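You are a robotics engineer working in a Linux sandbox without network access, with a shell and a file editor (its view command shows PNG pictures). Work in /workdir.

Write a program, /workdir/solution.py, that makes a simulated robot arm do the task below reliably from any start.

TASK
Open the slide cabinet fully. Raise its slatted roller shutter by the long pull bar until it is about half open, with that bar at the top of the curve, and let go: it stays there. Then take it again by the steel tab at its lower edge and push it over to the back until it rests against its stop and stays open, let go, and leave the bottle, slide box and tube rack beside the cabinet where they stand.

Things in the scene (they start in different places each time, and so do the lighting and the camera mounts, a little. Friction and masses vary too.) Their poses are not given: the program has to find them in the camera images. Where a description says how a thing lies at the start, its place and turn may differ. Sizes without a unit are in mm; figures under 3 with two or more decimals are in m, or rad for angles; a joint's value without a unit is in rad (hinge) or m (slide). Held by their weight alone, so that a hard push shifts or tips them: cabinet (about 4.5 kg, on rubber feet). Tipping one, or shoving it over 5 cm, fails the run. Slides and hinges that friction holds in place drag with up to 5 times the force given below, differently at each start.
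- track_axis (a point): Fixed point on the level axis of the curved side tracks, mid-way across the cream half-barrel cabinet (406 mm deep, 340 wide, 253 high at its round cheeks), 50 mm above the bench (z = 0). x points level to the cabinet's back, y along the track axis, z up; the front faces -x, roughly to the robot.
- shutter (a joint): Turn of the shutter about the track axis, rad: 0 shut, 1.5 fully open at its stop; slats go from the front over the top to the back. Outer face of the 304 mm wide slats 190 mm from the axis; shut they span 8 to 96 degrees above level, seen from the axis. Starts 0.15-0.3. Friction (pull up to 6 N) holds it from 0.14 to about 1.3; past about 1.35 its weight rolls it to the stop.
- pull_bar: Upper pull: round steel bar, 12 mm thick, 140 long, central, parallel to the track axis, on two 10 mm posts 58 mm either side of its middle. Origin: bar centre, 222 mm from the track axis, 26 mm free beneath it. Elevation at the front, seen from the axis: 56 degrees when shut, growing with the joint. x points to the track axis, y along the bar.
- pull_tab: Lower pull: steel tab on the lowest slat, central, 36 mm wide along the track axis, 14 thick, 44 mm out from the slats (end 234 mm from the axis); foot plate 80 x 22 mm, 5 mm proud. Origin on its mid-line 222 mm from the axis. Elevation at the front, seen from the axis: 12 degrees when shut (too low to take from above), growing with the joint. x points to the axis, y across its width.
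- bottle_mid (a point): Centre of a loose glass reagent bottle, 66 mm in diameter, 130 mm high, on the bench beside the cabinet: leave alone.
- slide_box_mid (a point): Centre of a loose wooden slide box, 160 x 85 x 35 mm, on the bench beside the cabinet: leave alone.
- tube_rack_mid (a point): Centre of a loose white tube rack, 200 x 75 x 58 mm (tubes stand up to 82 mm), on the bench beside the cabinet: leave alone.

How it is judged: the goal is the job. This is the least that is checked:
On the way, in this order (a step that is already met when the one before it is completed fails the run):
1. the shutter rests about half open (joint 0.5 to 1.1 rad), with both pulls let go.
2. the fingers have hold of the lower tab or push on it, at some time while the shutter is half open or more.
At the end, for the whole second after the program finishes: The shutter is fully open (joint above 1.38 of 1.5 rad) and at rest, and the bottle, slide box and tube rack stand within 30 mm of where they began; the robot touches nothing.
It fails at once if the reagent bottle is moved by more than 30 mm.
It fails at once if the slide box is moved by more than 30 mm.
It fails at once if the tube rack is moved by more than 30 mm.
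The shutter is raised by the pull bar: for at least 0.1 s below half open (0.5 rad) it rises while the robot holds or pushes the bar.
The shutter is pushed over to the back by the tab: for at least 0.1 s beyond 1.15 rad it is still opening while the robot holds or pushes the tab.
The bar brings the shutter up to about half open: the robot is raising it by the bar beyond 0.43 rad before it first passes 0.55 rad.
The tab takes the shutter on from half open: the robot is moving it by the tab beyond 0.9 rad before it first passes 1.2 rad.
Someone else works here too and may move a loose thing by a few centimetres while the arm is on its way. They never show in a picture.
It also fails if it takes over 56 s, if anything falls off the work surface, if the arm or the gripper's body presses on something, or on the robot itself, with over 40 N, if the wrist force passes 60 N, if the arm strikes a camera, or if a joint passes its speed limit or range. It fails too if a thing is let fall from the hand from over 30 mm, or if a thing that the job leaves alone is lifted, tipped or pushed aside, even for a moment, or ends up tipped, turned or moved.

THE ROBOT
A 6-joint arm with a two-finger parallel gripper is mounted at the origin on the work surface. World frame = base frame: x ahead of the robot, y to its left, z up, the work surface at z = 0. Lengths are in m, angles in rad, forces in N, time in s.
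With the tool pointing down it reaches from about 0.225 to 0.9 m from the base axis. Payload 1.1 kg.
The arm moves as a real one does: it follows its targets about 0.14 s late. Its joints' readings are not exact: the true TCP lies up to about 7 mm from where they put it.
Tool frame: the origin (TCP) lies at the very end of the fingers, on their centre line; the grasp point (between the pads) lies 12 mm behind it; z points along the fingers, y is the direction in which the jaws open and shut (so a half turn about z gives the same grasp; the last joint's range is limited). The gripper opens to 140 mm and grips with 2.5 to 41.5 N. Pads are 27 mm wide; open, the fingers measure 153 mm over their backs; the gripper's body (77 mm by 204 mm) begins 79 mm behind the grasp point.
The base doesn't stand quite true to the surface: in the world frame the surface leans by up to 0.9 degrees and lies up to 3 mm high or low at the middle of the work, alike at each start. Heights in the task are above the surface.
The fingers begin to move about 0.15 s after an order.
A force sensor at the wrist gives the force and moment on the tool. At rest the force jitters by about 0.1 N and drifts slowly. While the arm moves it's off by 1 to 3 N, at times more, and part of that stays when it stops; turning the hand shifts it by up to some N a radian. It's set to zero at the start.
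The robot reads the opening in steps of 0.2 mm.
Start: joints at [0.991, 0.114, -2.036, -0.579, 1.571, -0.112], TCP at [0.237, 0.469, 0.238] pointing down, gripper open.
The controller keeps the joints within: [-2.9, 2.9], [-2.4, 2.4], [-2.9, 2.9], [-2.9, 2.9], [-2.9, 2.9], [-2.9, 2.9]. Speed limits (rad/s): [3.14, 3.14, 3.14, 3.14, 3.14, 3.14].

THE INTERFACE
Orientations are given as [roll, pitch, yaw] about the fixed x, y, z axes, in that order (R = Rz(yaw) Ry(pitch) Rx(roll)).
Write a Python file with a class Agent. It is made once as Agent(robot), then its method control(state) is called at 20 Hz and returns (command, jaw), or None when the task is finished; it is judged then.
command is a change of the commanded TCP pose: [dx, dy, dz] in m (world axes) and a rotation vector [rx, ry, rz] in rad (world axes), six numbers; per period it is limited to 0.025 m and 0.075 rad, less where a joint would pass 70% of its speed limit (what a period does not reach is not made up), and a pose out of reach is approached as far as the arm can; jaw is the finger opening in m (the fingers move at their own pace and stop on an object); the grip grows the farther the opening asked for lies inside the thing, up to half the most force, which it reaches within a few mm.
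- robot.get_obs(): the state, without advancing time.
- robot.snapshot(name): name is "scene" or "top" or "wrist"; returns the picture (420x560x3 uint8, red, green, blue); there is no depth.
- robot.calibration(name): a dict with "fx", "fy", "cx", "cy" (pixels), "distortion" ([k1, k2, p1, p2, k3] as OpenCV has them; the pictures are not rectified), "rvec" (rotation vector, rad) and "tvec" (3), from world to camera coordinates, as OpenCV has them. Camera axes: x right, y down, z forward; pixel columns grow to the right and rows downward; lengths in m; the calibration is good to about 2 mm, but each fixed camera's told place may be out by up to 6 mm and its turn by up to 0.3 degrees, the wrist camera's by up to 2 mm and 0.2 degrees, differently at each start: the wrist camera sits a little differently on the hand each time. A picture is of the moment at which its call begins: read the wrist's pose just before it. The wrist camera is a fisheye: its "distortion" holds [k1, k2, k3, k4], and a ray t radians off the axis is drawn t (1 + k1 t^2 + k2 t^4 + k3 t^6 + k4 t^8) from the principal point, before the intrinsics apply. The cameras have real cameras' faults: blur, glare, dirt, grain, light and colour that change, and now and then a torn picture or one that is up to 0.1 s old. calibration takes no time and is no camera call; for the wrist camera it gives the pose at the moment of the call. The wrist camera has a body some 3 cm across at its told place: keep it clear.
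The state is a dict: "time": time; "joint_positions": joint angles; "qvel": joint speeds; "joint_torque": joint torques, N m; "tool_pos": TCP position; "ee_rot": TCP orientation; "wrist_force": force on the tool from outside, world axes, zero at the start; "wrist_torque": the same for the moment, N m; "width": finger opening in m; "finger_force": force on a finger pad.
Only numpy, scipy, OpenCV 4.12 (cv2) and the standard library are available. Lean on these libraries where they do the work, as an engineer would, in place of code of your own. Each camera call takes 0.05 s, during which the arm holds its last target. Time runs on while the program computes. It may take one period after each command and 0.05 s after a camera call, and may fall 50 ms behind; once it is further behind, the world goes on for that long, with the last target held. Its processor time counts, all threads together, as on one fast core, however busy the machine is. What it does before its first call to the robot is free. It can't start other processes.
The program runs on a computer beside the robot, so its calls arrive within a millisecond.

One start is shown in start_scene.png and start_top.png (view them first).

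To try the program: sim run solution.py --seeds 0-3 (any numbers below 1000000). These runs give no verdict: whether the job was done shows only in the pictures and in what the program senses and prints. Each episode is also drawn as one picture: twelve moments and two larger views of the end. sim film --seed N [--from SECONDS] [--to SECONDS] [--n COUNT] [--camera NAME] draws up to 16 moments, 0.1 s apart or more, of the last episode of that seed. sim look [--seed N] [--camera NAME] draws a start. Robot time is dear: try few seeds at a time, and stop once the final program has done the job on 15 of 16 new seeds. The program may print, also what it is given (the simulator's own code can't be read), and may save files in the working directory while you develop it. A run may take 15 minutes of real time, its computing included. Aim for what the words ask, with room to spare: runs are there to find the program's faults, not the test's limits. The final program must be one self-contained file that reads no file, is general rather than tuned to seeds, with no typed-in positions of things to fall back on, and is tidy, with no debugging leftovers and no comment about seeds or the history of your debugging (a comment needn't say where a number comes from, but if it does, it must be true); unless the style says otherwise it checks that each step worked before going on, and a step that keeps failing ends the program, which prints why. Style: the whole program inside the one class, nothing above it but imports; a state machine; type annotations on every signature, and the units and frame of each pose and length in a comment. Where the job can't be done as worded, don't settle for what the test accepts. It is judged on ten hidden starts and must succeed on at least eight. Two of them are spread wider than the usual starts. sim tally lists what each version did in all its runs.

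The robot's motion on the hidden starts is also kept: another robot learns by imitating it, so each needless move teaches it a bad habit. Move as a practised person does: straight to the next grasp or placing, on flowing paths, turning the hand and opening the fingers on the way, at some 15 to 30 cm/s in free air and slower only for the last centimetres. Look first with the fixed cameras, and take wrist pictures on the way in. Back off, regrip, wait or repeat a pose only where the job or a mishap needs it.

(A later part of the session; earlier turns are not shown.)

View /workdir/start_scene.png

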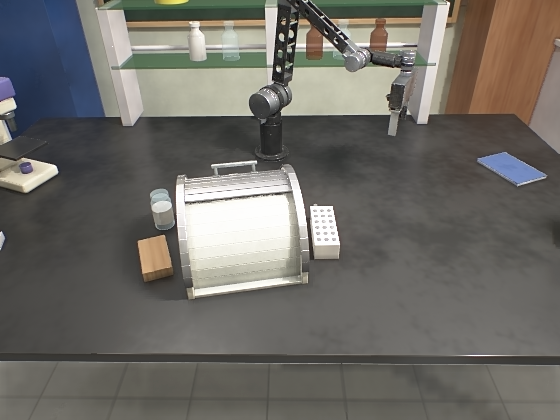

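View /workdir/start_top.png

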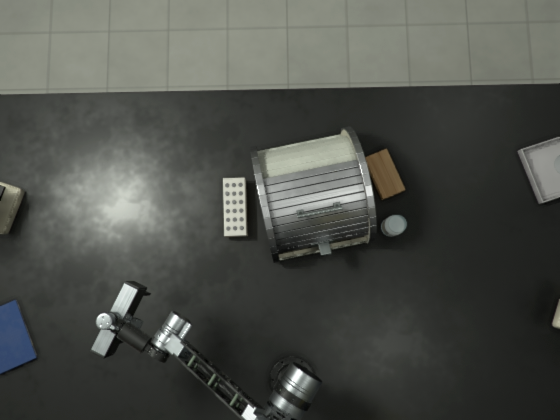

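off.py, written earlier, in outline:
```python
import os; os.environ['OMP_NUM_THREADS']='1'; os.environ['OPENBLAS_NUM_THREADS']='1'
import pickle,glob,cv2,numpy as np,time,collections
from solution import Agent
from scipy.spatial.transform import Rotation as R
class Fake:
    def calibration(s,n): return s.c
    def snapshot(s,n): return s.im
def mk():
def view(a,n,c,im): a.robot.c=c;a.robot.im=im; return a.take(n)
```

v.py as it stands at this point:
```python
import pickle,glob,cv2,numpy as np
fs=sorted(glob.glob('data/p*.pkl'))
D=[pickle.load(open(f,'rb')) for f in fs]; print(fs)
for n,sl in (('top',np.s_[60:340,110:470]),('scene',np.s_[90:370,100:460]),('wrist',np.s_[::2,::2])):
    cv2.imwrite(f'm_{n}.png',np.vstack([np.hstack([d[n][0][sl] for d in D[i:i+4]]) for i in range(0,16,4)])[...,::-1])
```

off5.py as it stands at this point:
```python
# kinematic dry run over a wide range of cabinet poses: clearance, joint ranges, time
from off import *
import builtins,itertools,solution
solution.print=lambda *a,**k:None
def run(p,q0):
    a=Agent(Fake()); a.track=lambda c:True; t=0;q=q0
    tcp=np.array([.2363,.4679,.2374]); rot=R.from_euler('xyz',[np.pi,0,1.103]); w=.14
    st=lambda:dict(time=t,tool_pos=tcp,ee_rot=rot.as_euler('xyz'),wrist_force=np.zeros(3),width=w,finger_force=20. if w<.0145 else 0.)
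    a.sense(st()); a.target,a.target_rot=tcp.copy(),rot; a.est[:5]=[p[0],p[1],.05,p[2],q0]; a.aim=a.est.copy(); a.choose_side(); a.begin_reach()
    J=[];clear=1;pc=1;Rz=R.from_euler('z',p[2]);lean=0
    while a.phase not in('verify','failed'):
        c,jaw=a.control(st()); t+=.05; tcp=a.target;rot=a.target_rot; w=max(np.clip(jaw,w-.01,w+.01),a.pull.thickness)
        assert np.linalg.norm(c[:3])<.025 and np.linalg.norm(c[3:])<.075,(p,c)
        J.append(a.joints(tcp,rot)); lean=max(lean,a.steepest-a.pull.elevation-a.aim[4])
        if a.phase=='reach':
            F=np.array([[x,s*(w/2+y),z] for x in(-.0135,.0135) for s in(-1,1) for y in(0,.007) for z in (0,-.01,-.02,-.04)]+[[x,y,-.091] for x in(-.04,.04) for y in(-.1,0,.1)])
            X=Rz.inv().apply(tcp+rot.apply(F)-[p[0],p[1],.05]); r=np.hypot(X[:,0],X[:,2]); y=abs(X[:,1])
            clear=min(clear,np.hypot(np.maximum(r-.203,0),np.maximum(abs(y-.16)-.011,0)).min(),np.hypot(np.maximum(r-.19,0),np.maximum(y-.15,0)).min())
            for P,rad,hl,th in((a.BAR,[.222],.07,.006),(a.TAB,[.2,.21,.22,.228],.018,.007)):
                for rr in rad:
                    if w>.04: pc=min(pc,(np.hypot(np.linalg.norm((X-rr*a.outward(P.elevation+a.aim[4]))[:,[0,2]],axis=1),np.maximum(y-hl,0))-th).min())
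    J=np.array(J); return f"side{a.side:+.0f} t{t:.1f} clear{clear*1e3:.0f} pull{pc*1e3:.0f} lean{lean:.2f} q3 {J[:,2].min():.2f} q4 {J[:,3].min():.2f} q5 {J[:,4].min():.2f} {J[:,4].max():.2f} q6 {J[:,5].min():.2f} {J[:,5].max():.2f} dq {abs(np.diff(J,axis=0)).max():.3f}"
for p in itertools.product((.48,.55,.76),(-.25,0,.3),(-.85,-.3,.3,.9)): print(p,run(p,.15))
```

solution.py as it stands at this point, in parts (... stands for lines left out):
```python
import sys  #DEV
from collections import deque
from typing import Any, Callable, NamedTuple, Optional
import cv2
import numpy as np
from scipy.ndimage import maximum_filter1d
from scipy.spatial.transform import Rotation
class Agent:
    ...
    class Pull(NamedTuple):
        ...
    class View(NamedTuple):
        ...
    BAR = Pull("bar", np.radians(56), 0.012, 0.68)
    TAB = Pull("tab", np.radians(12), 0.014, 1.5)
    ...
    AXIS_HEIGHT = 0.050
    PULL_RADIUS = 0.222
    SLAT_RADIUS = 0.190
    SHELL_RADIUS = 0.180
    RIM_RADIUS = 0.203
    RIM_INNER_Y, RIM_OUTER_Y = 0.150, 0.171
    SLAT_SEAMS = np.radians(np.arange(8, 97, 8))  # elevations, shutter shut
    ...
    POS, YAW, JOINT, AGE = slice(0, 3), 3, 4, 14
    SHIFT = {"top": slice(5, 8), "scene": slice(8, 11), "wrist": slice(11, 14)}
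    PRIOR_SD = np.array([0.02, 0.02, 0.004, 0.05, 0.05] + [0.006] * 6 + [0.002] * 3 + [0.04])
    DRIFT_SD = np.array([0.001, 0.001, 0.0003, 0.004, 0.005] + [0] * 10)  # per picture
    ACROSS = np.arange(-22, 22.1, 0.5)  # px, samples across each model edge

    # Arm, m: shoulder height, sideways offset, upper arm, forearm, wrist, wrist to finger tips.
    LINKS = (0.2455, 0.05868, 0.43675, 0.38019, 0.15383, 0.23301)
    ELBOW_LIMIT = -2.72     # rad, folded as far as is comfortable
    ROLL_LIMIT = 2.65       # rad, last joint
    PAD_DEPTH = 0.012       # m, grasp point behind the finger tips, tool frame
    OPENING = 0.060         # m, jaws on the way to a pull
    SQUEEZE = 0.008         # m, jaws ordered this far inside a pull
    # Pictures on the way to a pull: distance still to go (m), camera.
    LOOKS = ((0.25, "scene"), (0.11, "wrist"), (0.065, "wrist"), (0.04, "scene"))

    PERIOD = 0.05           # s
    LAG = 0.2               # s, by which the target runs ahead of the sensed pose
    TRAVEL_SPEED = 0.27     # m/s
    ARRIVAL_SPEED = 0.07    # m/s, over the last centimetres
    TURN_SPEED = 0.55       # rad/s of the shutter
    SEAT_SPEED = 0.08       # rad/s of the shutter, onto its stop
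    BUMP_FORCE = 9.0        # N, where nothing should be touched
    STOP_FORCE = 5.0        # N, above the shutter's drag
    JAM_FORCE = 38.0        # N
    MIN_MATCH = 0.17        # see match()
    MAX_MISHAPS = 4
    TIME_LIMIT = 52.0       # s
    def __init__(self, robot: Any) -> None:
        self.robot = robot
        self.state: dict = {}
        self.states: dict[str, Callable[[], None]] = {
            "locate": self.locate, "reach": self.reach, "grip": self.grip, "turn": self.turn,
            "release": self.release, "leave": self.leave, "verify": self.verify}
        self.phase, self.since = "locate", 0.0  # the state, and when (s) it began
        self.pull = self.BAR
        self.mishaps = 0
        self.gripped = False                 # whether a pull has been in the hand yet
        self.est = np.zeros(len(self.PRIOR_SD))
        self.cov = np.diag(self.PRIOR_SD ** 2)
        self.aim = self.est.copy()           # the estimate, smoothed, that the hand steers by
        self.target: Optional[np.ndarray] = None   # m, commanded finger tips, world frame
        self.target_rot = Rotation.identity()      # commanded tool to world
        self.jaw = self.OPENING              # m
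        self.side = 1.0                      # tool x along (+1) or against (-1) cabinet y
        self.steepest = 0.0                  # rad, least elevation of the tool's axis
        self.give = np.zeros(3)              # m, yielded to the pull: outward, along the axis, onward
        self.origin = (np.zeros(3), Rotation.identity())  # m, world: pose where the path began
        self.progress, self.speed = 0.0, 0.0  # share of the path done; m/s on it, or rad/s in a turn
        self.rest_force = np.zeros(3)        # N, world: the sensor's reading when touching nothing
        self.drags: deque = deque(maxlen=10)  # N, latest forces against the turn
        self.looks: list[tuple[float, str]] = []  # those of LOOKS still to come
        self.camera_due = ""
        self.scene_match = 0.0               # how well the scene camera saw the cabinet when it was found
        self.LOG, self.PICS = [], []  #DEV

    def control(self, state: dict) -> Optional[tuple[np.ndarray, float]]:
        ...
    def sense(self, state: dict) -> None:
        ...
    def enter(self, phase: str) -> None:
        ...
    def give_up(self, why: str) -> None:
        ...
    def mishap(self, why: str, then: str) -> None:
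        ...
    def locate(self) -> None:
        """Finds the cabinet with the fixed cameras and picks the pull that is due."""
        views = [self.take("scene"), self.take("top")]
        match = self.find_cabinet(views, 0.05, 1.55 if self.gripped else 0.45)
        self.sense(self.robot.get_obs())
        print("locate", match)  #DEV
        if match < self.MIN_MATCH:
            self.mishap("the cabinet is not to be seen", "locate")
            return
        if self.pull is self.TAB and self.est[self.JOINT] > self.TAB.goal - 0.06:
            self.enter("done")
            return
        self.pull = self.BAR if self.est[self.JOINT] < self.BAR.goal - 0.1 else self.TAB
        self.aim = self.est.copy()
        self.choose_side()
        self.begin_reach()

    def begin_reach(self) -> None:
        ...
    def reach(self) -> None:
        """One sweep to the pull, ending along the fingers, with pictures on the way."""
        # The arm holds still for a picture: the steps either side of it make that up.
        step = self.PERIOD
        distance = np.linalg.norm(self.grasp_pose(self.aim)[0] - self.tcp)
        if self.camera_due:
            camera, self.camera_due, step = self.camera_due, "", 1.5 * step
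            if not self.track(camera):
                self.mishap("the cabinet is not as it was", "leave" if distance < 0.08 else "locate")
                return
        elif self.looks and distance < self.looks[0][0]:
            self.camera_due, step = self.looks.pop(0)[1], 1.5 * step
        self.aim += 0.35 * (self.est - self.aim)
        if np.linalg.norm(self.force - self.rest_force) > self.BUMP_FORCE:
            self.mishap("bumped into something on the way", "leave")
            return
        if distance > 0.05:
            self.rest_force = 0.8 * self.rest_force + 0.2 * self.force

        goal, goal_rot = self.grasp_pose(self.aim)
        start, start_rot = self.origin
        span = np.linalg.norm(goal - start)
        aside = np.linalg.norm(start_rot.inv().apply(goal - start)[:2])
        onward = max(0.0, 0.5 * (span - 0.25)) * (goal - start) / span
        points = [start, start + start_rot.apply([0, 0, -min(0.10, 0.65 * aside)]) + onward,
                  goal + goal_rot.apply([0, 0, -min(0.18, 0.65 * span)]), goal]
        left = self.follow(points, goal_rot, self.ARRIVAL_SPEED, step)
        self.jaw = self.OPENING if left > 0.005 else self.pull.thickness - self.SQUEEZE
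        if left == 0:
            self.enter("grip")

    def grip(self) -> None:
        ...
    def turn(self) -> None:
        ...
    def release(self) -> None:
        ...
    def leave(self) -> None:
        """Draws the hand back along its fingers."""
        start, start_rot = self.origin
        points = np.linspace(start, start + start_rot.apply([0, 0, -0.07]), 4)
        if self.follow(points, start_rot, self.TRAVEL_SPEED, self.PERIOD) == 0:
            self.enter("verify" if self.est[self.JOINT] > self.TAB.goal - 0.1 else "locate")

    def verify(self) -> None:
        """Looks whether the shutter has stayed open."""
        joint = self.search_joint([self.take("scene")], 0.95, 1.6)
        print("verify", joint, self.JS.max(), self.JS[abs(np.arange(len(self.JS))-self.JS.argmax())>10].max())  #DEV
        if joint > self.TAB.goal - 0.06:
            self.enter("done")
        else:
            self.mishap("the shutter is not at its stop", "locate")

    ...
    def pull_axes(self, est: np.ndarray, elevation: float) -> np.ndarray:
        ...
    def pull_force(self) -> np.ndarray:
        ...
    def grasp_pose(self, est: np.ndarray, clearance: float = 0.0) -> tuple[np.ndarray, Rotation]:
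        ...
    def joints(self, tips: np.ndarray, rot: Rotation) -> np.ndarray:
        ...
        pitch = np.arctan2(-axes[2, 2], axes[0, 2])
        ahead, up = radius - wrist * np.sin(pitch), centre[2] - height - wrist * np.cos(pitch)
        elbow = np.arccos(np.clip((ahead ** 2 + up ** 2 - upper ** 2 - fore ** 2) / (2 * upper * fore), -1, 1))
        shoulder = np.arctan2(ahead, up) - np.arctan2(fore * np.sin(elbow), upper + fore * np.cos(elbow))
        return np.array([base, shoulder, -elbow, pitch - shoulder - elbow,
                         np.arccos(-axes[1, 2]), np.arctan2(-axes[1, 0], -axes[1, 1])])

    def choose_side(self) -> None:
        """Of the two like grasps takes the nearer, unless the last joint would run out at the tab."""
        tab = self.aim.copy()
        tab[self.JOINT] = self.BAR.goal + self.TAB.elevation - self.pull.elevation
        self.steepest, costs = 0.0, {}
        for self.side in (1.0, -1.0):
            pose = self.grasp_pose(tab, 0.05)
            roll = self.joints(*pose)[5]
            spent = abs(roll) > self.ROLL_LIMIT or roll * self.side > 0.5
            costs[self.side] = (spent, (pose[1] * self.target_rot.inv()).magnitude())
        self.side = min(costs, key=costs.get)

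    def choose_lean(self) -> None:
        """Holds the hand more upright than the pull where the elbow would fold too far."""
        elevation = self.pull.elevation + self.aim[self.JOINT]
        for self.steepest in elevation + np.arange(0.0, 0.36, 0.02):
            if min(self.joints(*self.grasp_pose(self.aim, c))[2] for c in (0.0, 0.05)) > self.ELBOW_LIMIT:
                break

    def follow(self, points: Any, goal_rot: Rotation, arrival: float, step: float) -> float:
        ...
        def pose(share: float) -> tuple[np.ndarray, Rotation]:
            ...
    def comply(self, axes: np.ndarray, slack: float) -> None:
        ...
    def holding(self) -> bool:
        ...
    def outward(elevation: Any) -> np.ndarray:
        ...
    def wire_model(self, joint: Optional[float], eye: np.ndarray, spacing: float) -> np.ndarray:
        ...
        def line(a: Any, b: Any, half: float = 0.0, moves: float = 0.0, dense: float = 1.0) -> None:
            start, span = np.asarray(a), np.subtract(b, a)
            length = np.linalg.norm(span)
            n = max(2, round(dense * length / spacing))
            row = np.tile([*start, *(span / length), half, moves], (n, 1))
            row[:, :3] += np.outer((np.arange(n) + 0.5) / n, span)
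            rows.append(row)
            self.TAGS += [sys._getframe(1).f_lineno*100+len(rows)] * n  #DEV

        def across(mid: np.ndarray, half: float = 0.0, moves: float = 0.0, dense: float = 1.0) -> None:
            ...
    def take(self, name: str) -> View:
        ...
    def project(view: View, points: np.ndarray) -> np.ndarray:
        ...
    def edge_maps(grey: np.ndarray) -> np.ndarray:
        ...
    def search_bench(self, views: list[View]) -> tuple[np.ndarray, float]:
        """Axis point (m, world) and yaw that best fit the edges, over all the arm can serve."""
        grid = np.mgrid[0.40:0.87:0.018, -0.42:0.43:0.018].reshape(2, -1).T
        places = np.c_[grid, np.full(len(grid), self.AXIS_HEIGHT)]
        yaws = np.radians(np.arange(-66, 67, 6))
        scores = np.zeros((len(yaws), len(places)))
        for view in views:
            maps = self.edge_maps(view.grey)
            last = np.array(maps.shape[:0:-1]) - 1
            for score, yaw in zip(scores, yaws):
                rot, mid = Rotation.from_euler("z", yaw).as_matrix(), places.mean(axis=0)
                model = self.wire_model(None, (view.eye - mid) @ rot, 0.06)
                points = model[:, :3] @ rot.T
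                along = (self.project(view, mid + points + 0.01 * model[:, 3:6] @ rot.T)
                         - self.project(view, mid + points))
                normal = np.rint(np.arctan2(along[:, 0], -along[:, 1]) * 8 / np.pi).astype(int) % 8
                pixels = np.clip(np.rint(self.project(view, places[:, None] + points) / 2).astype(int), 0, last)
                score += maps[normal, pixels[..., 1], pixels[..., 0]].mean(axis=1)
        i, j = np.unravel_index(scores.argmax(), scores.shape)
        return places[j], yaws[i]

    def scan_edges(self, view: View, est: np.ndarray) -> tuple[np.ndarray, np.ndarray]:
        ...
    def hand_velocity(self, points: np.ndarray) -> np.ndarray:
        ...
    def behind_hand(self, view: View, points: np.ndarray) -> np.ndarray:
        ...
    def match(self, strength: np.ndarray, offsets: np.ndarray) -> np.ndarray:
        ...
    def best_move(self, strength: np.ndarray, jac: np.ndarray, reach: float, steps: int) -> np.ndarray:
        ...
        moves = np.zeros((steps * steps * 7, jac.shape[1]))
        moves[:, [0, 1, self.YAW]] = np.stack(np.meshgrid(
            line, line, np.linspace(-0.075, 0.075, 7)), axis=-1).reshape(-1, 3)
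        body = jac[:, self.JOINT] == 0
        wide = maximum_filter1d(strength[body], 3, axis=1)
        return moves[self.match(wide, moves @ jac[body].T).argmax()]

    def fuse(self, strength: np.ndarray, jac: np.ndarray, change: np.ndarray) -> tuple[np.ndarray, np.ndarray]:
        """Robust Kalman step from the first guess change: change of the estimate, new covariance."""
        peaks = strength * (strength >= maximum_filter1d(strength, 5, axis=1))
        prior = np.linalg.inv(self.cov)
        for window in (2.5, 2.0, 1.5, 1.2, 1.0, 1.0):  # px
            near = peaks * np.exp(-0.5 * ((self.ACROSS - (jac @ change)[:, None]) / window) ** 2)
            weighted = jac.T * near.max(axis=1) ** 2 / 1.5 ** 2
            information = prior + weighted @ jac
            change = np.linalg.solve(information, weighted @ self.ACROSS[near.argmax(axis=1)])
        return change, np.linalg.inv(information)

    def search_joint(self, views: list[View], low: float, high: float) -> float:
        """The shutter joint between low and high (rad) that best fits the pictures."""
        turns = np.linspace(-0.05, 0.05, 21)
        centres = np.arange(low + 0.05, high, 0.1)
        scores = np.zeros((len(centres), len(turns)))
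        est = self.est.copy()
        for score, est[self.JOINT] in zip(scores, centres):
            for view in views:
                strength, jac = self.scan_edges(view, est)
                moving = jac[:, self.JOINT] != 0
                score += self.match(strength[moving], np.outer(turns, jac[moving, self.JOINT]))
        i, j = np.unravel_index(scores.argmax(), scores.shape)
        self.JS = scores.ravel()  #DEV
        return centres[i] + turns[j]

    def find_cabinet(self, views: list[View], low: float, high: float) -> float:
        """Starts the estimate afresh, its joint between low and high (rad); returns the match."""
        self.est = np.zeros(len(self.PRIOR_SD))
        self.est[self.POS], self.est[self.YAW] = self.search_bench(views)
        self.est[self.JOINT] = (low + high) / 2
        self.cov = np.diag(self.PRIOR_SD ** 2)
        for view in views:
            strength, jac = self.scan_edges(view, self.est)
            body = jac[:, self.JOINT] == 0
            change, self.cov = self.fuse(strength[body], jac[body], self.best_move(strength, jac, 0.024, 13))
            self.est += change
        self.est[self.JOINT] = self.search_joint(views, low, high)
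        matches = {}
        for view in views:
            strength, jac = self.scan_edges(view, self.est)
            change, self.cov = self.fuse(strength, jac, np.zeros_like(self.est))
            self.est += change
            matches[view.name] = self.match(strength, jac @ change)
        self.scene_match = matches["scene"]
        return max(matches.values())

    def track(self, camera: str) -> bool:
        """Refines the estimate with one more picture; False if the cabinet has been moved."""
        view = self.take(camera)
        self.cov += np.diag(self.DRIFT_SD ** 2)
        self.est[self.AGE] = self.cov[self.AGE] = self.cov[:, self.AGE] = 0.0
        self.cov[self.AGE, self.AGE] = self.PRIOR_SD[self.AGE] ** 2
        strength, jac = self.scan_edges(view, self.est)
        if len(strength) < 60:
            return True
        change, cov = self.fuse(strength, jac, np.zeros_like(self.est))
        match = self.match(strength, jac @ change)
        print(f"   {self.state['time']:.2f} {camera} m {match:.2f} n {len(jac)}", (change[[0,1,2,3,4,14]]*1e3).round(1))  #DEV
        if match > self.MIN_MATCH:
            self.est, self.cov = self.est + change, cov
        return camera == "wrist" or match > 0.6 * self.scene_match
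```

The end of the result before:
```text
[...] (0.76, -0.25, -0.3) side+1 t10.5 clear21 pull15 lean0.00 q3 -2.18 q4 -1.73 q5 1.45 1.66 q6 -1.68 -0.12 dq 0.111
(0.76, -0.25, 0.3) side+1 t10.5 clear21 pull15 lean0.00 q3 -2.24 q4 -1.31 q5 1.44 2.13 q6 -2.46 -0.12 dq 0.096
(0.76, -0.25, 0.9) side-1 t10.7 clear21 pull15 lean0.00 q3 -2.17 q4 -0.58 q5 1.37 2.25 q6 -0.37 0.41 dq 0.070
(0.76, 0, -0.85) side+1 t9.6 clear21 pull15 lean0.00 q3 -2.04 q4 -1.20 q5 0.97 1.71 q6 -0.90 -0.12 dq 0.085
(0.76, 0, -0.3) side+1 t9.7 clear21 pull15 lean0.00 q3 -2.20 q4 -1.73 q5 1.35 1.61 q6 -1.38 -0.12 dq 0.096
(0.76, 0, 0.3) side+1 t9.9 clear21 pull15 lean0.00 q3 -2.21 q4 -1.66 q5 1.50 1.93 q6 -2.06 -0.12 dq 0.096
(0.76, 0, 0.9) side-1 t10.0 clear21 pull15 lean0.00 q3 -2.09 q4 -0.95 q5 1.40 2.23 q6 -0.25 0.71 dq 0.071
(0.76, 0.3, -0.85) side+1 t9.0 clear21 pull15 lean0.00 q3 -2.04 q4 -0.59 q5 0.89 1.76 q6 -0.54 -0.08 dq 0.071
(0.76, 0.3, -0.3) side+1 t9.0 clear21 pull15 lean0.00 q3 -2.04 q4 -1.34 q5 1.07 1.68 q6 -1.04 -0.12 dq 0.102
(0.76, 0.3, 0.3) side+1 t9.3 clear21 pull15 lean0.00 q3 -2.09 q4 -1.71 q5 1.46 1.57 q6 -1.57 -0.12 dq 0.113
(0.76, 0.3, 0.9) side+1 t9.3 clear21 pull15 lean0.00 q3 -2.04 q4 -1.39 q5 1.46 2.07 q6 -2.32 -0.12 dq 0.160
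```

```bash
cd /workdir; cat > off6.py <<'E'
from off import *
D=[pickle.load(open(f,'rb')) for f in sorted(glob.glob('data/p*.pkl'))]
def sj(a,views,low,high,mode):
    turns=np.linspace(-.05,.05,21); C=np.arange(low+.05,high,.1); S=np.zeros((len(C),21)); e=a.est.copy()
    for s,e[4] in zip(S,C):
        for v in views:
            st,j=a.scan_edges(v,e); tags=a.DBG[2]//100; m=j[:,4]!=0
            if mode: m&=tags!=SEAM
            s+=a.match(st[m],np.outer(turns,j[m,4]))
    S=S.ravel(); q=(C[:,None]+turns).ravel(); i=S.argmax(); return f"{q[i]:.2f} {S[i]:.2f}/{S[abs(q-q[i])>.06].max():.2f}"
src=open('solution.py').read().split('\n')
# tag seams separately
import solution
code=open('solution.py').read().replace("sys._getframe(1).f_lineno*100+len(rows)","100*(1 if half==0.001 else 2)"); ns={}; exec(code,ns); A=ns['Agent']; SEAM=1
def mk():
    a=A.__new__(A); a.robot=Fake(); return a
for d in D:
    a=mk(); V=[view(a,n,d[n+'_cal'],d[n][0]) for n in ('scene','top')]; a.find_cabinet(V,.05,.45)
    print(round(a.est[4],2),*[sj(a,[v],.05,1.55,m) for v in V for m in (0,1)],sep=' | ')
for f in glob.glob('runs/*.pkl'):
    L,P=pickle.load(open(f,'rb')); a=mk(); V=[view(a,n,c,im) for n,st,c,im,e,cv in P[:2]]; a.find_cabinet(V,.05,.45)
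    for n,st,c,im,e,cv in P[6:]:
        if n=='scene': v=view(a,n,c,im); print(f,round(st['time'],1),round(e[6],2),*[sj(a,[v],.05,1.65,m) for m in (0,1)],sep=' | ')
    a.est[4]=1.5; cv2.imwrite('z.png',draw(a,v,im,4,800,700)[...,::-1])
E
python3 off6.py
```

View /workdir/z.png

```text
0.19 | 0.20 0.32/0.13 | 0.18 0.46/0.22 | 0.18 0.24/0.19 | 0.18 0.28/0.24
0.19 | 0.20 0.40/0.33 | 0.20 0.54/0.44 | 0.18 0.21/0.19 | 0.20 0.28/0.27
0.28 | 0.28 0.32/0.20 | 0.28 0.51/0.28 | 0.27 0.17/0.14 | 0.30 0.21/0.17
0.18 | 0.18 0.35/0.29 | 0.18 0.52/0.37 | 0.16 0.16/0.07 | 0.15 0.21/0.13
0.23 | 0.23 0.32/0.15 | 0.23 0.48/0.26 | 0.24 0.15/0.13 | 0.30 0.22/0.19
0.2 | 0.20 0.37/0.25 | 0.20 0.53/0.35 | 0.20 0.22/0.17 | 0.19 0.22/0.22
0.16 | 0.17 0.41/0.31 | 0.17 0.57/0.47 | 0.15 0.24/0.17 | 0.15 0.29/0.22
0.24 | 0.24 0.34/0.23 | 0.27 0.46/0.29 | 0.25 0.13/0.13 | 1.26 0.19/0.18
0.22 | 0.23 0.37/0.31 | 0.23 0.51/0.44 | 1.35 0.24/0.23 | 0.23 0.30/0.28
0.27 | 0.29 0.34/0.17 | 0.28 0.52/0.41 | 0.26 0.18/0.17 | 0.86 0.20/0.19
0.24 | 0.24 0.32/0.15 | 0.24 0.48/0.23 | 0.23 0.16/0.15 | 0.19 0.21/0.20
0.16 | 0.16 0.32/0.19 | 0.16 0.47/0.29 | 0.16 0.22/0.14 | 0.18 0.28/0.16
0.25 | 0.24 0.23/0.14 | 0.25 0.39/0.31 | 0.24 0.16/0.15 | 0.21 0.21/0.18
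0.16 | 0.17 0.32/0.21 | 0.17 0.50/0.37 | 0.15 0.25/0.17 | 0.15 0.32/0.18
0.3 | 0.31 0.33/0.19 | 0.31 0.50/0.32 | 0.30 0.17/0.14 | 0.73 0.19/0.18
0.25 | 0.25 0.34/0.16 | 0.25 0.48/0.22 | 1.35 0.20/0.16 | 1.35 0.26/0.21
runs/657_162.pkl | 2.6 | 0.2 | 0.20 0.30/0.19 | 0.18 0.42/0.32
runs/657_162.pkl | 6.0 | 0.69 | 0.67 0.28/0.21 | 0.69 0.30/0.21
runs/657_162.pkl | 6.5 | 0.68 | 0.67 0.27/0.21 | 0.69 0.31/0.20
runs/657_162.pkl | 10.5 | 1.5 | 1.49 0.20/0.15 | 1.48 0.26/0.20
runs/641_-92.pkl | 3.0 | 0.29 | 0.28 0.29/0.17 | 0.28 0.43/0.33
runs/641_-92.pkl | 6.4 | 0.68 | 0.68 0.29/0.20 | 0.66 0.33/0.29
runs/641_-92.pkl | 6.9 | 0.69 | 0.68 0.30/0.20 | 0.66 0.34/0.30
runs/641_-92.pkl | 11.0 | 1.5 | 1.51 0.22/0.19 | 1.49 0.24/0.15
```

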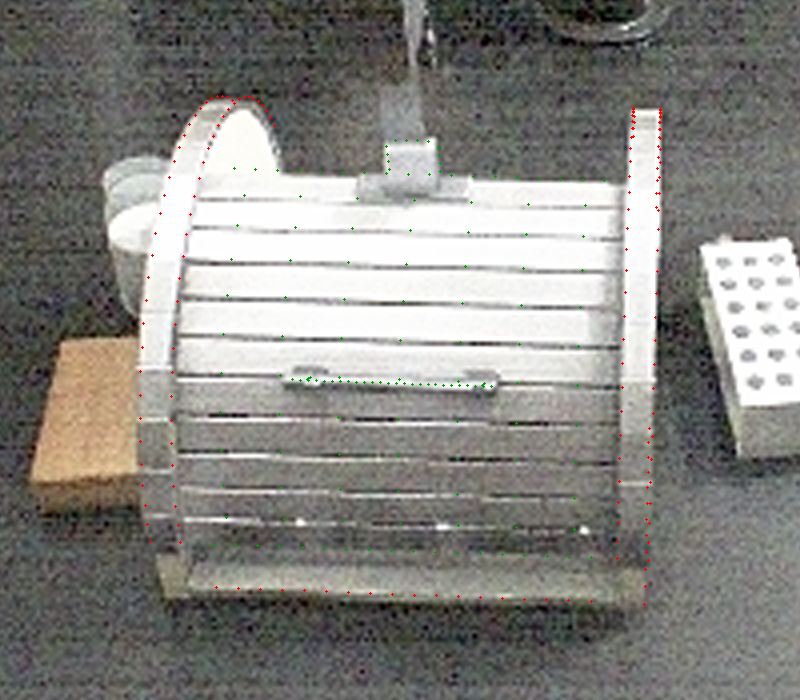

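```bash
cd /workdir; python3 - <<'E'
s=open('solution.py').read()
def rep(a,b,n=1):
    global s
    assert s.count(a)>=1,a
    s=s.replace(a,b)
def between(a,b,new):
    global s
    i=s.index(a); j=s.index(b,i) if b else len(s); s=s[:i]+new+s[j:]
rep('''    def search_joint(self, views: list[View], low: float, high: float) -> float:
        """The shutter joint between low and high (rad) that best fits the pictures."""''','''    def joint_scores(self, views: list[View], low: float, high: float) -> tuple[np.ndarray, np.ndarray]:
        """Shutter joints from low to high (rad), and how well each fits the pictures."""''')
between("        i, j = np.unravel_index(scores.argmax(), scores.shape)\n        self.JS","    def find_cabinet",'''        return (centres[:, None] + turns).ravel(), scores.ravel()

    def shutter_is_at(self, views: list[View], joint: float) -> bool:
        """Whether no joint up to two slats away fits the pictures clearly better than joint (rad)."""
        joints, scores = self.joint_scores(views, joint - 0.3, min(joint + 0.3, self.TAB.goal + 0.1))
        near = np.abs(joints - joint) < 0.06
        print(f"      joint {joint:.2f} best {joints[scores.argmax()]:.2f} {scores[near].max():.2f}/{scores[~near].max():.2f}")  #DEV
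        return scores[near].max() >= 0.88 * scores.max()

''')
rep('''        self.est[self.JOINT] = self.search_joint(views, low, high)
''','''        joints, scores = self.joint_scores(views, low, high)
        self.est[self.JOINT] = joints[scores.argmax()]
''')
between('''        joint = self.search_joint([self.take("scene")]''','''            self.enter("done")
        else:''','''        self.est[self.JOINT] = self.TAB.goal
        if self.shutter_is_at([self.take("wrist"), self.take("scene")], self.TAB.goal):
''')
between("    def track(",None,'''    def track(self, camera: str) -> bool:
        """Refines the estimate with one more picture; False if a scene picture contradicts it."""
        view = self.take(camera)
        self.cov += np.diag(self.DRIFT_SD ** 2)
        strength, jac = self.scan_edges(view, self.est)
        if len(strength) < 60:
            return True
        change, cov = self.fuse(strength, jac, np.zeros_like(self.est))
        match = self.match(strength, jac @ change)
        print(f"   {self.state['time']:.2f} {camera} m {match:.2f} n {len(jac)}", (change[[0,1,2,3,4,14]]*1e3).round(1))  #DEV
        if camera == "scene":
            elsewhere = self.fuse(strength, jac, self.best_move(strength, jac, 0.048, 17), 100.0)[0]
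            print(f"      elsewhere {self.match(strength, jac @ elsewhere):.2f}")  #DEV
            if (match < 0.5 * self.scene_match or self.match(strength, jac @ elsewhere) > max(1.3 * match, self.MIN_MATCH)
                    or (match > self.MIN_MATCH and not self.shutter_is_at([view], self.est[self.JOINT]))):
                return False
        if match > self.MIN_MATCH:
            self.est, self.cov = self.est + change, cov
            # The next picture has an age of its own.
            self.est[self.AGE] = self.cov[self.AGE] = self.cov[:, self.AGE] = 0.0
            self.cov[self.AGE, self.AGE] = self.PRIOR_SD[self.AGE] ** 2
        return True
''')
rep('''change: np.ndarray) -> tuple[np.ndarray, np.ndarray]:
        """Robust Kalman step from the first guess change: change of the estimate, new covariance."""''','''change: np.ndarray,
             loosen: float = 1.0) -> tuple[np.ndarray, np.ndarray]:
        """Robust Kalman step from the first guess change, the covariance widened loosen times.

        Returns the change of the estimate and its new covariance.
        """''')
rep("np.linalg.inv(self.cov)","np.linalg.inv(loosen * self.cov)")
rep('''            if not self.track(camera):
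                self.mishap("the cabinet is not as it was"''','''            if not (self.track(camera) or self.track(camera)):  # one picture alone may be torn
                self.mishap("the cabinet is not as it was"''')
between("    def choose_side","    def choose_lean",'''    def choose_side(self) -> None:
        """Turns the hand the other way round if its last joint would run out at the tab."""
        tab = self.aim.copy()
        tab[self.JOINT] = self.BAR.goal + self.TAB.elevation - self.pull.elevation
        self.side = 1.0
        if not self.ROLL_LIMIT < self.joints(*self.grasp_pose(tab, 0.05))[5] < 1.0:
            self.side = -1.0

''')
rep("ROLL_LIMIT = 2.65       # rad","ROLL_LIMIT = -2.65      # rad")
rep("        self.choose_side()\n","        if not self.side:\n            self.choose_side()\n")
rep("self.side = 1.0                      # tool x along (+1) or against (-1) cabinet y","self.side = 0.0                      # tool x along (+1) or against (-1) cabinet y; 0: not chosen")
rep("[0, 0, -0.07]","[0, 0, -0.065]")
open('solution.py','w').write(s)
E
sed -i 's/^solution.print/import pickle; solution.print/' off5.py; python3 off5.py | grep -E "side-1|, 0.9\)" | head -30; sim run solution.py --seeds 100-103
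```

```text
(0.48, -0.25, 0.3) side-1 t10.1 clear21 pull15 lean0.00 q3 -2.47 q4 -1.02 q5 1.42 2.25 q6 -0.19 0.82 dq 0.074
(0.48, -0.25, 0.9) side-1 t10.3 clear21 pull15 lean0.00 q3 -2.32 q4 -0.58 q5 1.36 2.18 q6 -0.55 0.27 dq 0.067
(0.48, 0, 0.9) side-1 t9.4 clear21 pull15 lean0.00 q3 -2.48 q4 -0.74 q5 1.40 2.25 q6 -0.18 0.72 dq 0.075
(0.48, 0.3, 0.9) side+1 t8.7 clear21 pull15 lean0.00 q3 -2.69 q4 -1.73 q5 1.49 2.06 q6 -2.30 -0.11 dq 0.097
(0.55, -0.25, 0.3) side-1 t10.2 clear21 pull15 lean0.00 q3 -2.39 q4 -1.19 q5 1.43 2.23 q6 -0.21 0.87 dq 0.072
(0.55, -0.25, 0.9) side-1 t10.4 clear21 pull15 lean0.00 q3 -2.28 q4 -0.58 q5 1.36 2.21 q6 -0.42 0.32 dq 0.068
(0.55, 0, 0.9) side-1 t9.6 clear21 pull15 lean0.00 q3 -2.36 q4 -0.87 q5 1.40 2.25 q6 -0.20 0.72 dq 0.073
(0.55, 0.3, 0.9) side+1 t8.8 clear21 pull15 lean0.00 q3 -2.52 q4 -1.66 q5 1.48 2.07 q6 -2.31 -0.11 dq 0.095
(0.76, -0.25, 0.9) side-1 t10.7 clear21 pull15 lean0.00 q3 -2.17 q4 -0.58 q5 1.37 2.25 q6 -0.37 0.41 dq 0.070
(0.76, 0, 0.9) side-1 t9.9 clear21 pull15 lean0.00 q3 -2.09 q4 -0.95 q5 1.40 2.23 q6 -0.25 0.71 dq 0.071
(0.76, 0.3, 0.9) side+1 t9.3 clear21 pull15 lean0.00 q3 -2.04 q4 -1.39 q5 1.46 2.07 q6 -2.32 -0.12 dq 0.152
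seed 100: ran (11.36 s, 0.26 s of it while the program computed)
  peaks (forces smoothed over 0.04 s; joint_speed as a share of its limit): {'wrist_N': 12.84, 'joint_speed': 0.6}
  printed:
    locate 0.3387843
    0.36 reach bar est [0.693 0.025 0.054 0.071 0.294] give [0. 0. 0.] F [0. 0. 0.] w 0.13959
       2.16 scene m 0.31 n 280 [ 0.2  0.2  0.  -0.6  0.7  0. ]
          elsewhere 0.30
          joint 0.29 best 0.31 0.26/0.14
       2.76 wrist m 0.26 n 211 [ 0.4  0.  -0.1 -0.9 -2.7  6.5]
       2.96 wrist m 0.28 n 224 [ 0.5 -0.7 -0.2 -2.2 -1.7 12.5]
       3.11 scene m 0.32 n 280 [-0.   0.1  0.   1.2  2.7  0. ]
          elsewhere 0.33
          joint 0.29 best 0.31 0.28/0.15
    3.36 grip bar est [0.694 0.025 0.053 0.068 0.293] give [0. 0. 0.] F [-0.5  1.5  0.9] w 0.059994
    3.76 turn bar est [0.694 0.025 0.053 0.068 0.293] give [ 0.3  0.  -0.1] F [ 4.7  0.5 -3.4] w 0.011484
    4.76 release bar est [0.694 0.025 0.053 0.068 0.682] give [ 1.8  0.3 -0.1] F [ 2.4  2.7 -4.3] w 0.011484
    5.06 reach tab est [0.694 0.025 0.053 0.068 0.682] give [0. 0. 0.] F [0. 0. 0.] w 0.024947999999999998
       5.96 wrist m 0.23 n 205 [ 1.3 -0.2  0.2 -1.9  5.9 41.4]
       6.31 wrist m 0.25 n 201 [ 0.   0.2  0.1 -1.6 -6.6 25.4]
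       6.46 scene m 0.34 n 296 [-0.2 -0.   0.   1.6  0.6  0. ]
          elsewhere 0.34
          joint 0.68 best 0.69 0.33/0.19
    6.71 grip tab est [0.695 0.025 0.054 0.066 0.682] give [0. 0. 0.] F [-0.6  0.  -0.6] w 0.059994
    7.11 turn tab est [0.695 0.025 0.054 0.066 0.682] give [ 0.3  0.  -0.6] F [-1.7  0.  -2. ] w 0.013859999999999999
    9.11 release tab est [0.695 0.025 0.054 0.066 1.486] give [ 0.5 -0.  -0.6] F [ 1.3 -1.3 -9.4] w 0.014058
    9.41 leave tab est [0.695 0.025 0.054 0.066 1.486] give [ 0.5 -0.  -0.6] F [-1.   0.1  0.2] w 0.027521999999999998
    9.91 verify tab est [0.695 0.025 0.054 0.066 1.486] give [ 0.5 -0.  -0.6] F [-0.8  0.7 -0.2] w 0.059994
          joint 1.50 best 1.50 0.38/0.24
    9.96 done tab est [0.695 0.025 0.054 0.066 1.5  ] give [ 0.5 -0.  -0.6] F [ 0.2  1.  -1.1] w 0.059994
    saved 695_25
seed 101: ran (11.67 s, 0.32 s of it while the program computed)
  peaks (forces smoothed over 0.04 s; joint_speed as a share of its limit): {'wrist_N': 12.6, 'joint_speed': 0.6}
  printed:
    locate 0.42018452
    0.42 reach bar est [ 0.681 -0.079  0.052  0.02   0.195] give [0. 0. 0.] F [0. 0. 0.] w 0.13959
       2.47 scene m 0.42 n 297 [ 0.  -0.3  0.   1.   2.3  0. ]
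          elsewhere 0.42
          joint 0.20 best 0.21 0.37/0.29
       3.07 wrist m 0.24 n 214 [-1.5 -2.3  0.4 -3.  -1.2  0. ]
       3.22 wrist m 0.25 n 218 [ 0.5  0.5 -0.2 -3.5 -3.3  0.3]
       3.37 scene m 0.40 n 304 [-0.1  0.1  0.   3.   4.5  0. ]
          elsewhere 0.40
          joint 0.19 best 0.20 0.35/0.29
    3.62 grip bar est [ 0.68  -0.081  0.053  0.017  0.198] give [0. 0. 0.] F [0.2 0.5 0.3] w 0.059994
    4.02 turn bar est [ 0.68  -0.081  0.053  0.017  0.198] give [ 0.6  0.  -1.1] F [ 3.6  1.2 -4.5] w 0.011484
    5.17 release bar est [ 0.68  -0.081  0.053  0.017  0.681] give [ 1.4  0.  -1.1] F [-1.5 -0.6 -4.9] w 0.011484
    5.47 reach tab est [ 0.68  -0.081  0.053  0.017  0.681] give [0. 0. 0.] F [0. 0. 0.] w 0.024947999999999998
       6.37 wrist m 0.20 n 203 [ 0.4  0.4  0.4 -2.   5.6  3.9]
       6.72 wrist m 0.23 n 191 [-0.1  0.   0.1 -1.5 -2.6 -7.7]
       6.87 scene m 0.41 n 331 [-0.4 -0.3  0.1  3.9  0.3  0. ]
          elsewhere 0.40
          joint 0.68 best 0.68 0.34/0.21
    7.12 grip tab est [ 0.68  -0.081  0.053  0.018  0.684] give [0. 0. 0.] F [-0.1 -0.4 -0.1] w 0.059994
    7.47 turn tab est [ 0.68  -0.081  0.053  0.018  0.684] give [ 0.2  0.  -0.6] F [-1.5  0.4 -1.4] w 0.014058
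    9.42 release tab est [ 0.68  -0.081  0.053  0.018  1.482] give [ 0.1  0.  -0.6] F [ 0.8 -2.4 -7.2] w 0.014058
    9.72 leave tab est [ 0.68  -0.081  0.053  0.018  1.482] give [ 0.1  0.  -0.6] F [0.  0.2 0.4] w 0.027521999999999998
    10.22 verify tab est [ 0.68  -0.081  0.053  0.018  1.482] give [ 0.1  0.  -0.6] F [-0.3 -0.9  1.4] w 0.059994
          joint 1.50 best 1.50 0.48/0.28
    10.27 done tab est [ 0.68  -0.081  0.053  0.018  1.5  ] give [ 0.1  0.  -0.6] F [-0.4 -0.6  1.5] w 0.059994
    saved 680_-81
seed 102: ran (10.77 s, 0.22 s of it while the program computed)
  peaks (forces smoothed over 0.04 s; joint_speed as a share of its limit): {'wrist_N': 21.49, 'joint_speed': 0.6}
  printed:
    locate 0.36741194
    0.32 reach bar est [0.577 0.083 0.053 0.284 0.246] give [0. 0. 0.] F [0. 0. 0.] w 0.13959
       1.77 scene m 0.37 n 300 [ 0.   0.  -0.   0.2  2.9  0. ]
          elsewhere 0.37
          joint 0.25 best 0.25 0.36/0.27
       2.37 wrist m 0.21 n 210 [-1.  -1.1 -0.5 -0.9 -1.3  5.9]
       2.57 wrist m 0.25 n 223 [-0.4  0.4 -0.3  0.8 -2.8 17.1]
       2.72 scene m 0.38 n 300 [ 0.   0.1 -0.   1.   5.   0. ]
          elsewhere 0.38
          joint 0.24 best 0.25 0.37/0.28
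    2.97 grip bar est [0.576 0.083 0.052 0.285 0.25 ] give [0. 0. 0.] F [1.  0.7 0.2] w 0.059994
    3.32 turn bar est [0.576 0.083 0.052 0.285 0.25 ] give [ 0.6  0.  -0.9] F [ 4.  -0.1 -4.1] w 0.011484
    4.37 release bar est [0.576 0.083 0.052 0.285 0.68 ] give [ 1.1 -0.2 -0.9] F [-1.1 -2.3 -3.2] w 0.011484
    4.67 reach tab est [0.576 0.083 0.052 0.285 0.68 ] give [0. 0. 0.] F [0. 0. 0.] w 0.024947999999999998
       5.52 wrist m 0.30 n 207 [ 1.3 -0.3 -0.4 -1.1  6.6  9.2]
       5.87 wrist m 0.23 n 199 [ 0.8  0.5  0.  -0.8 -9.7 -8.6]
       6.02 scene m 0.38 n 325 [-0.5 -0.3  0.   0.2  2.3  0. ]
          elsewhere 0.37
          joint 0.68 best 0.68 0.34/0.21
    6.27 grip tab est [0.578 0.082 0.052 0.284 0.679] give [0. 0. 0.] F [-0.3 -0.5 -0.4] w 0.059994
    6.62 turn tab est [0.578 0.082 0.052 0.284 0.679] give [ 0.1  0.  -0.5] F [-1.6 -0.7 -2.1] w 0.014058
    8.52 release tab est [0.578 0.082 0.052 0.284 1.477] give [-0.5 -0.3 -0.5] F [  4.9  -0.8 -19.1] w 0.014058
    8.82 leave tab est [0.578 0.082 0.052 0.284 1.477] give [-0.5 -0.3 -0.5] F [-0.5 -0.8  0.5] w 0.027521999999999998
    9.32 verify tab est [0.578 0.082 0.052 0.284 1.477] give [-0.5 -0.3 -0.5] F [ 1.1 -0.1 -0. ] w 0.059994
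          joint 1.50 best 1.49 0.40/0.10
    9.37 done tab est [0.578 0.082 0.052 0.284 1.5  ] give [-0.5 -0.3 -0.5] F [ 0.7 -0.2  0.5] w 0.059994
    saved 578_82
seed 103: ran (11.42 s, 0.33 s of it while the program computed)
  peaks (forces smoothed over 0.04 s; joint_speed as a share of its limit): {'wrist_N': 15.36, 'joint_speed': 0.6}
  printed:
    locate 0.381996
    0.42 reach bar est [ 0.679 -0.044  0.051  0.086  0.279] give [0. 0. 0.] F [0. 0. 0.] w 0.13959
       2.42 scene m 0.37 n 281 [ 0.2  0.  -0.1  1.2  0.5  0. ]
          elsewhere 0.38
          joint 0.28 best 0.28 0.34/0.23
       2.98 wrist m 0.24 n 207 [-0.9 -2.8  1.1 -0.6 -4.7 11.5]
       3.17 wrist m 0.26 n 220 [ 1.5 -0.7 -0.2 -1.9 -4.5  7.3]
       3.33 scene m 0.37 n 281 [0.2 0.2 0.  2.3 3.8 0. ]
          elsewhere 0.36
          joint 0.27 best 0.28 0.35/0.25
    3.58 grip bar est [ 0.68  -0.047  0.052  0.087  0.274] give [0. 0. 0.] F [0.2 1.2 1.1] w 0.059994
    3.98 turn bar est [ 0.68  -0.047  0.052  0.087  0.274] give [ 0.5  0.  -0.8] F [ 3.6 -0.2 -3. ] w 0.011484
    4.97 release bar est [ 0.68  -0.047  0.052  0.087  0.68 ] give [ 1.4  0.  -0.8] F [ 0.5 -1.1 -4.8] w 0.011484
    5.28 reach tab est [ 0.68  -0.047  0.052  0.087  0.68 ] give [0. 0. 0.] F [0. 0. 0.] w 0.024947999999999998
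       6.17 wrist m 0.15 n 203 [ 0.9  0.1  0.4 -2.2  8.4  5.8]
       6.53 wrist m 0.24 n 189 [  0.5  -0.5   0.1  -1.7  -8.2 -24.4]
       6.67 scene m 0.31 n 297 [-0.4 -0.1  0.2  2.2  6.3  0. ]
          elsewhere 0.32
          joint 0.67 best 0.69 0.29/0.18
    6.92 grip tab est [ 0.68  -0.048  0.052  0.088  0.678] give [0. 0. 0.] F [-0.3 -0.4 -0.6] w 0.059994
    7.28 turn tab est [ 0.68  -0.048  0.052  0.088  0.678] give [0. 0. 0.] F [-0.3 -0.2 -0.6] w 0.014058
    9.18 release tab est [ 0.68  -0.048  0.052  0.088  1.477] give [ 1.  -0.1  0. ] F [ 1.7 -1.3 -8.5] w 0.014058
    9.47 leave tab est [ 0.68  -0.048  0.052  0.088  1.477] give [ 1.  -0.1  0. ] F [-0.6 -0.4 -0.2] w 0.027521999999999998
    9.97 verify tab est [ 0.68  -0.048  0.052  0.088  1.477] give [ 1.  -0.1  0. ] F [ 2.2 -0.2  0.1] w 0.059994
          joint 1.50 best 1.50 0.51/0.30
    10.03 done tab est [ 0.68  -0.048  0.052  0.088  1.5  ] give [ 1.  -0.1  0. ] F [-0.1  0.3  0.4] w 0.059994
    saved 680_-48
seed 100 drawn, picture: /workdir/pics/film_34_100.png
seed 101 drawn, picture: /workdir/pics/film_34_101.png
seed 102 drawn, picture: /workdir/pics/film_34_102.png
seed 103 drawn, picture: /workdir/pics/film_34_103.png
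4 run
```

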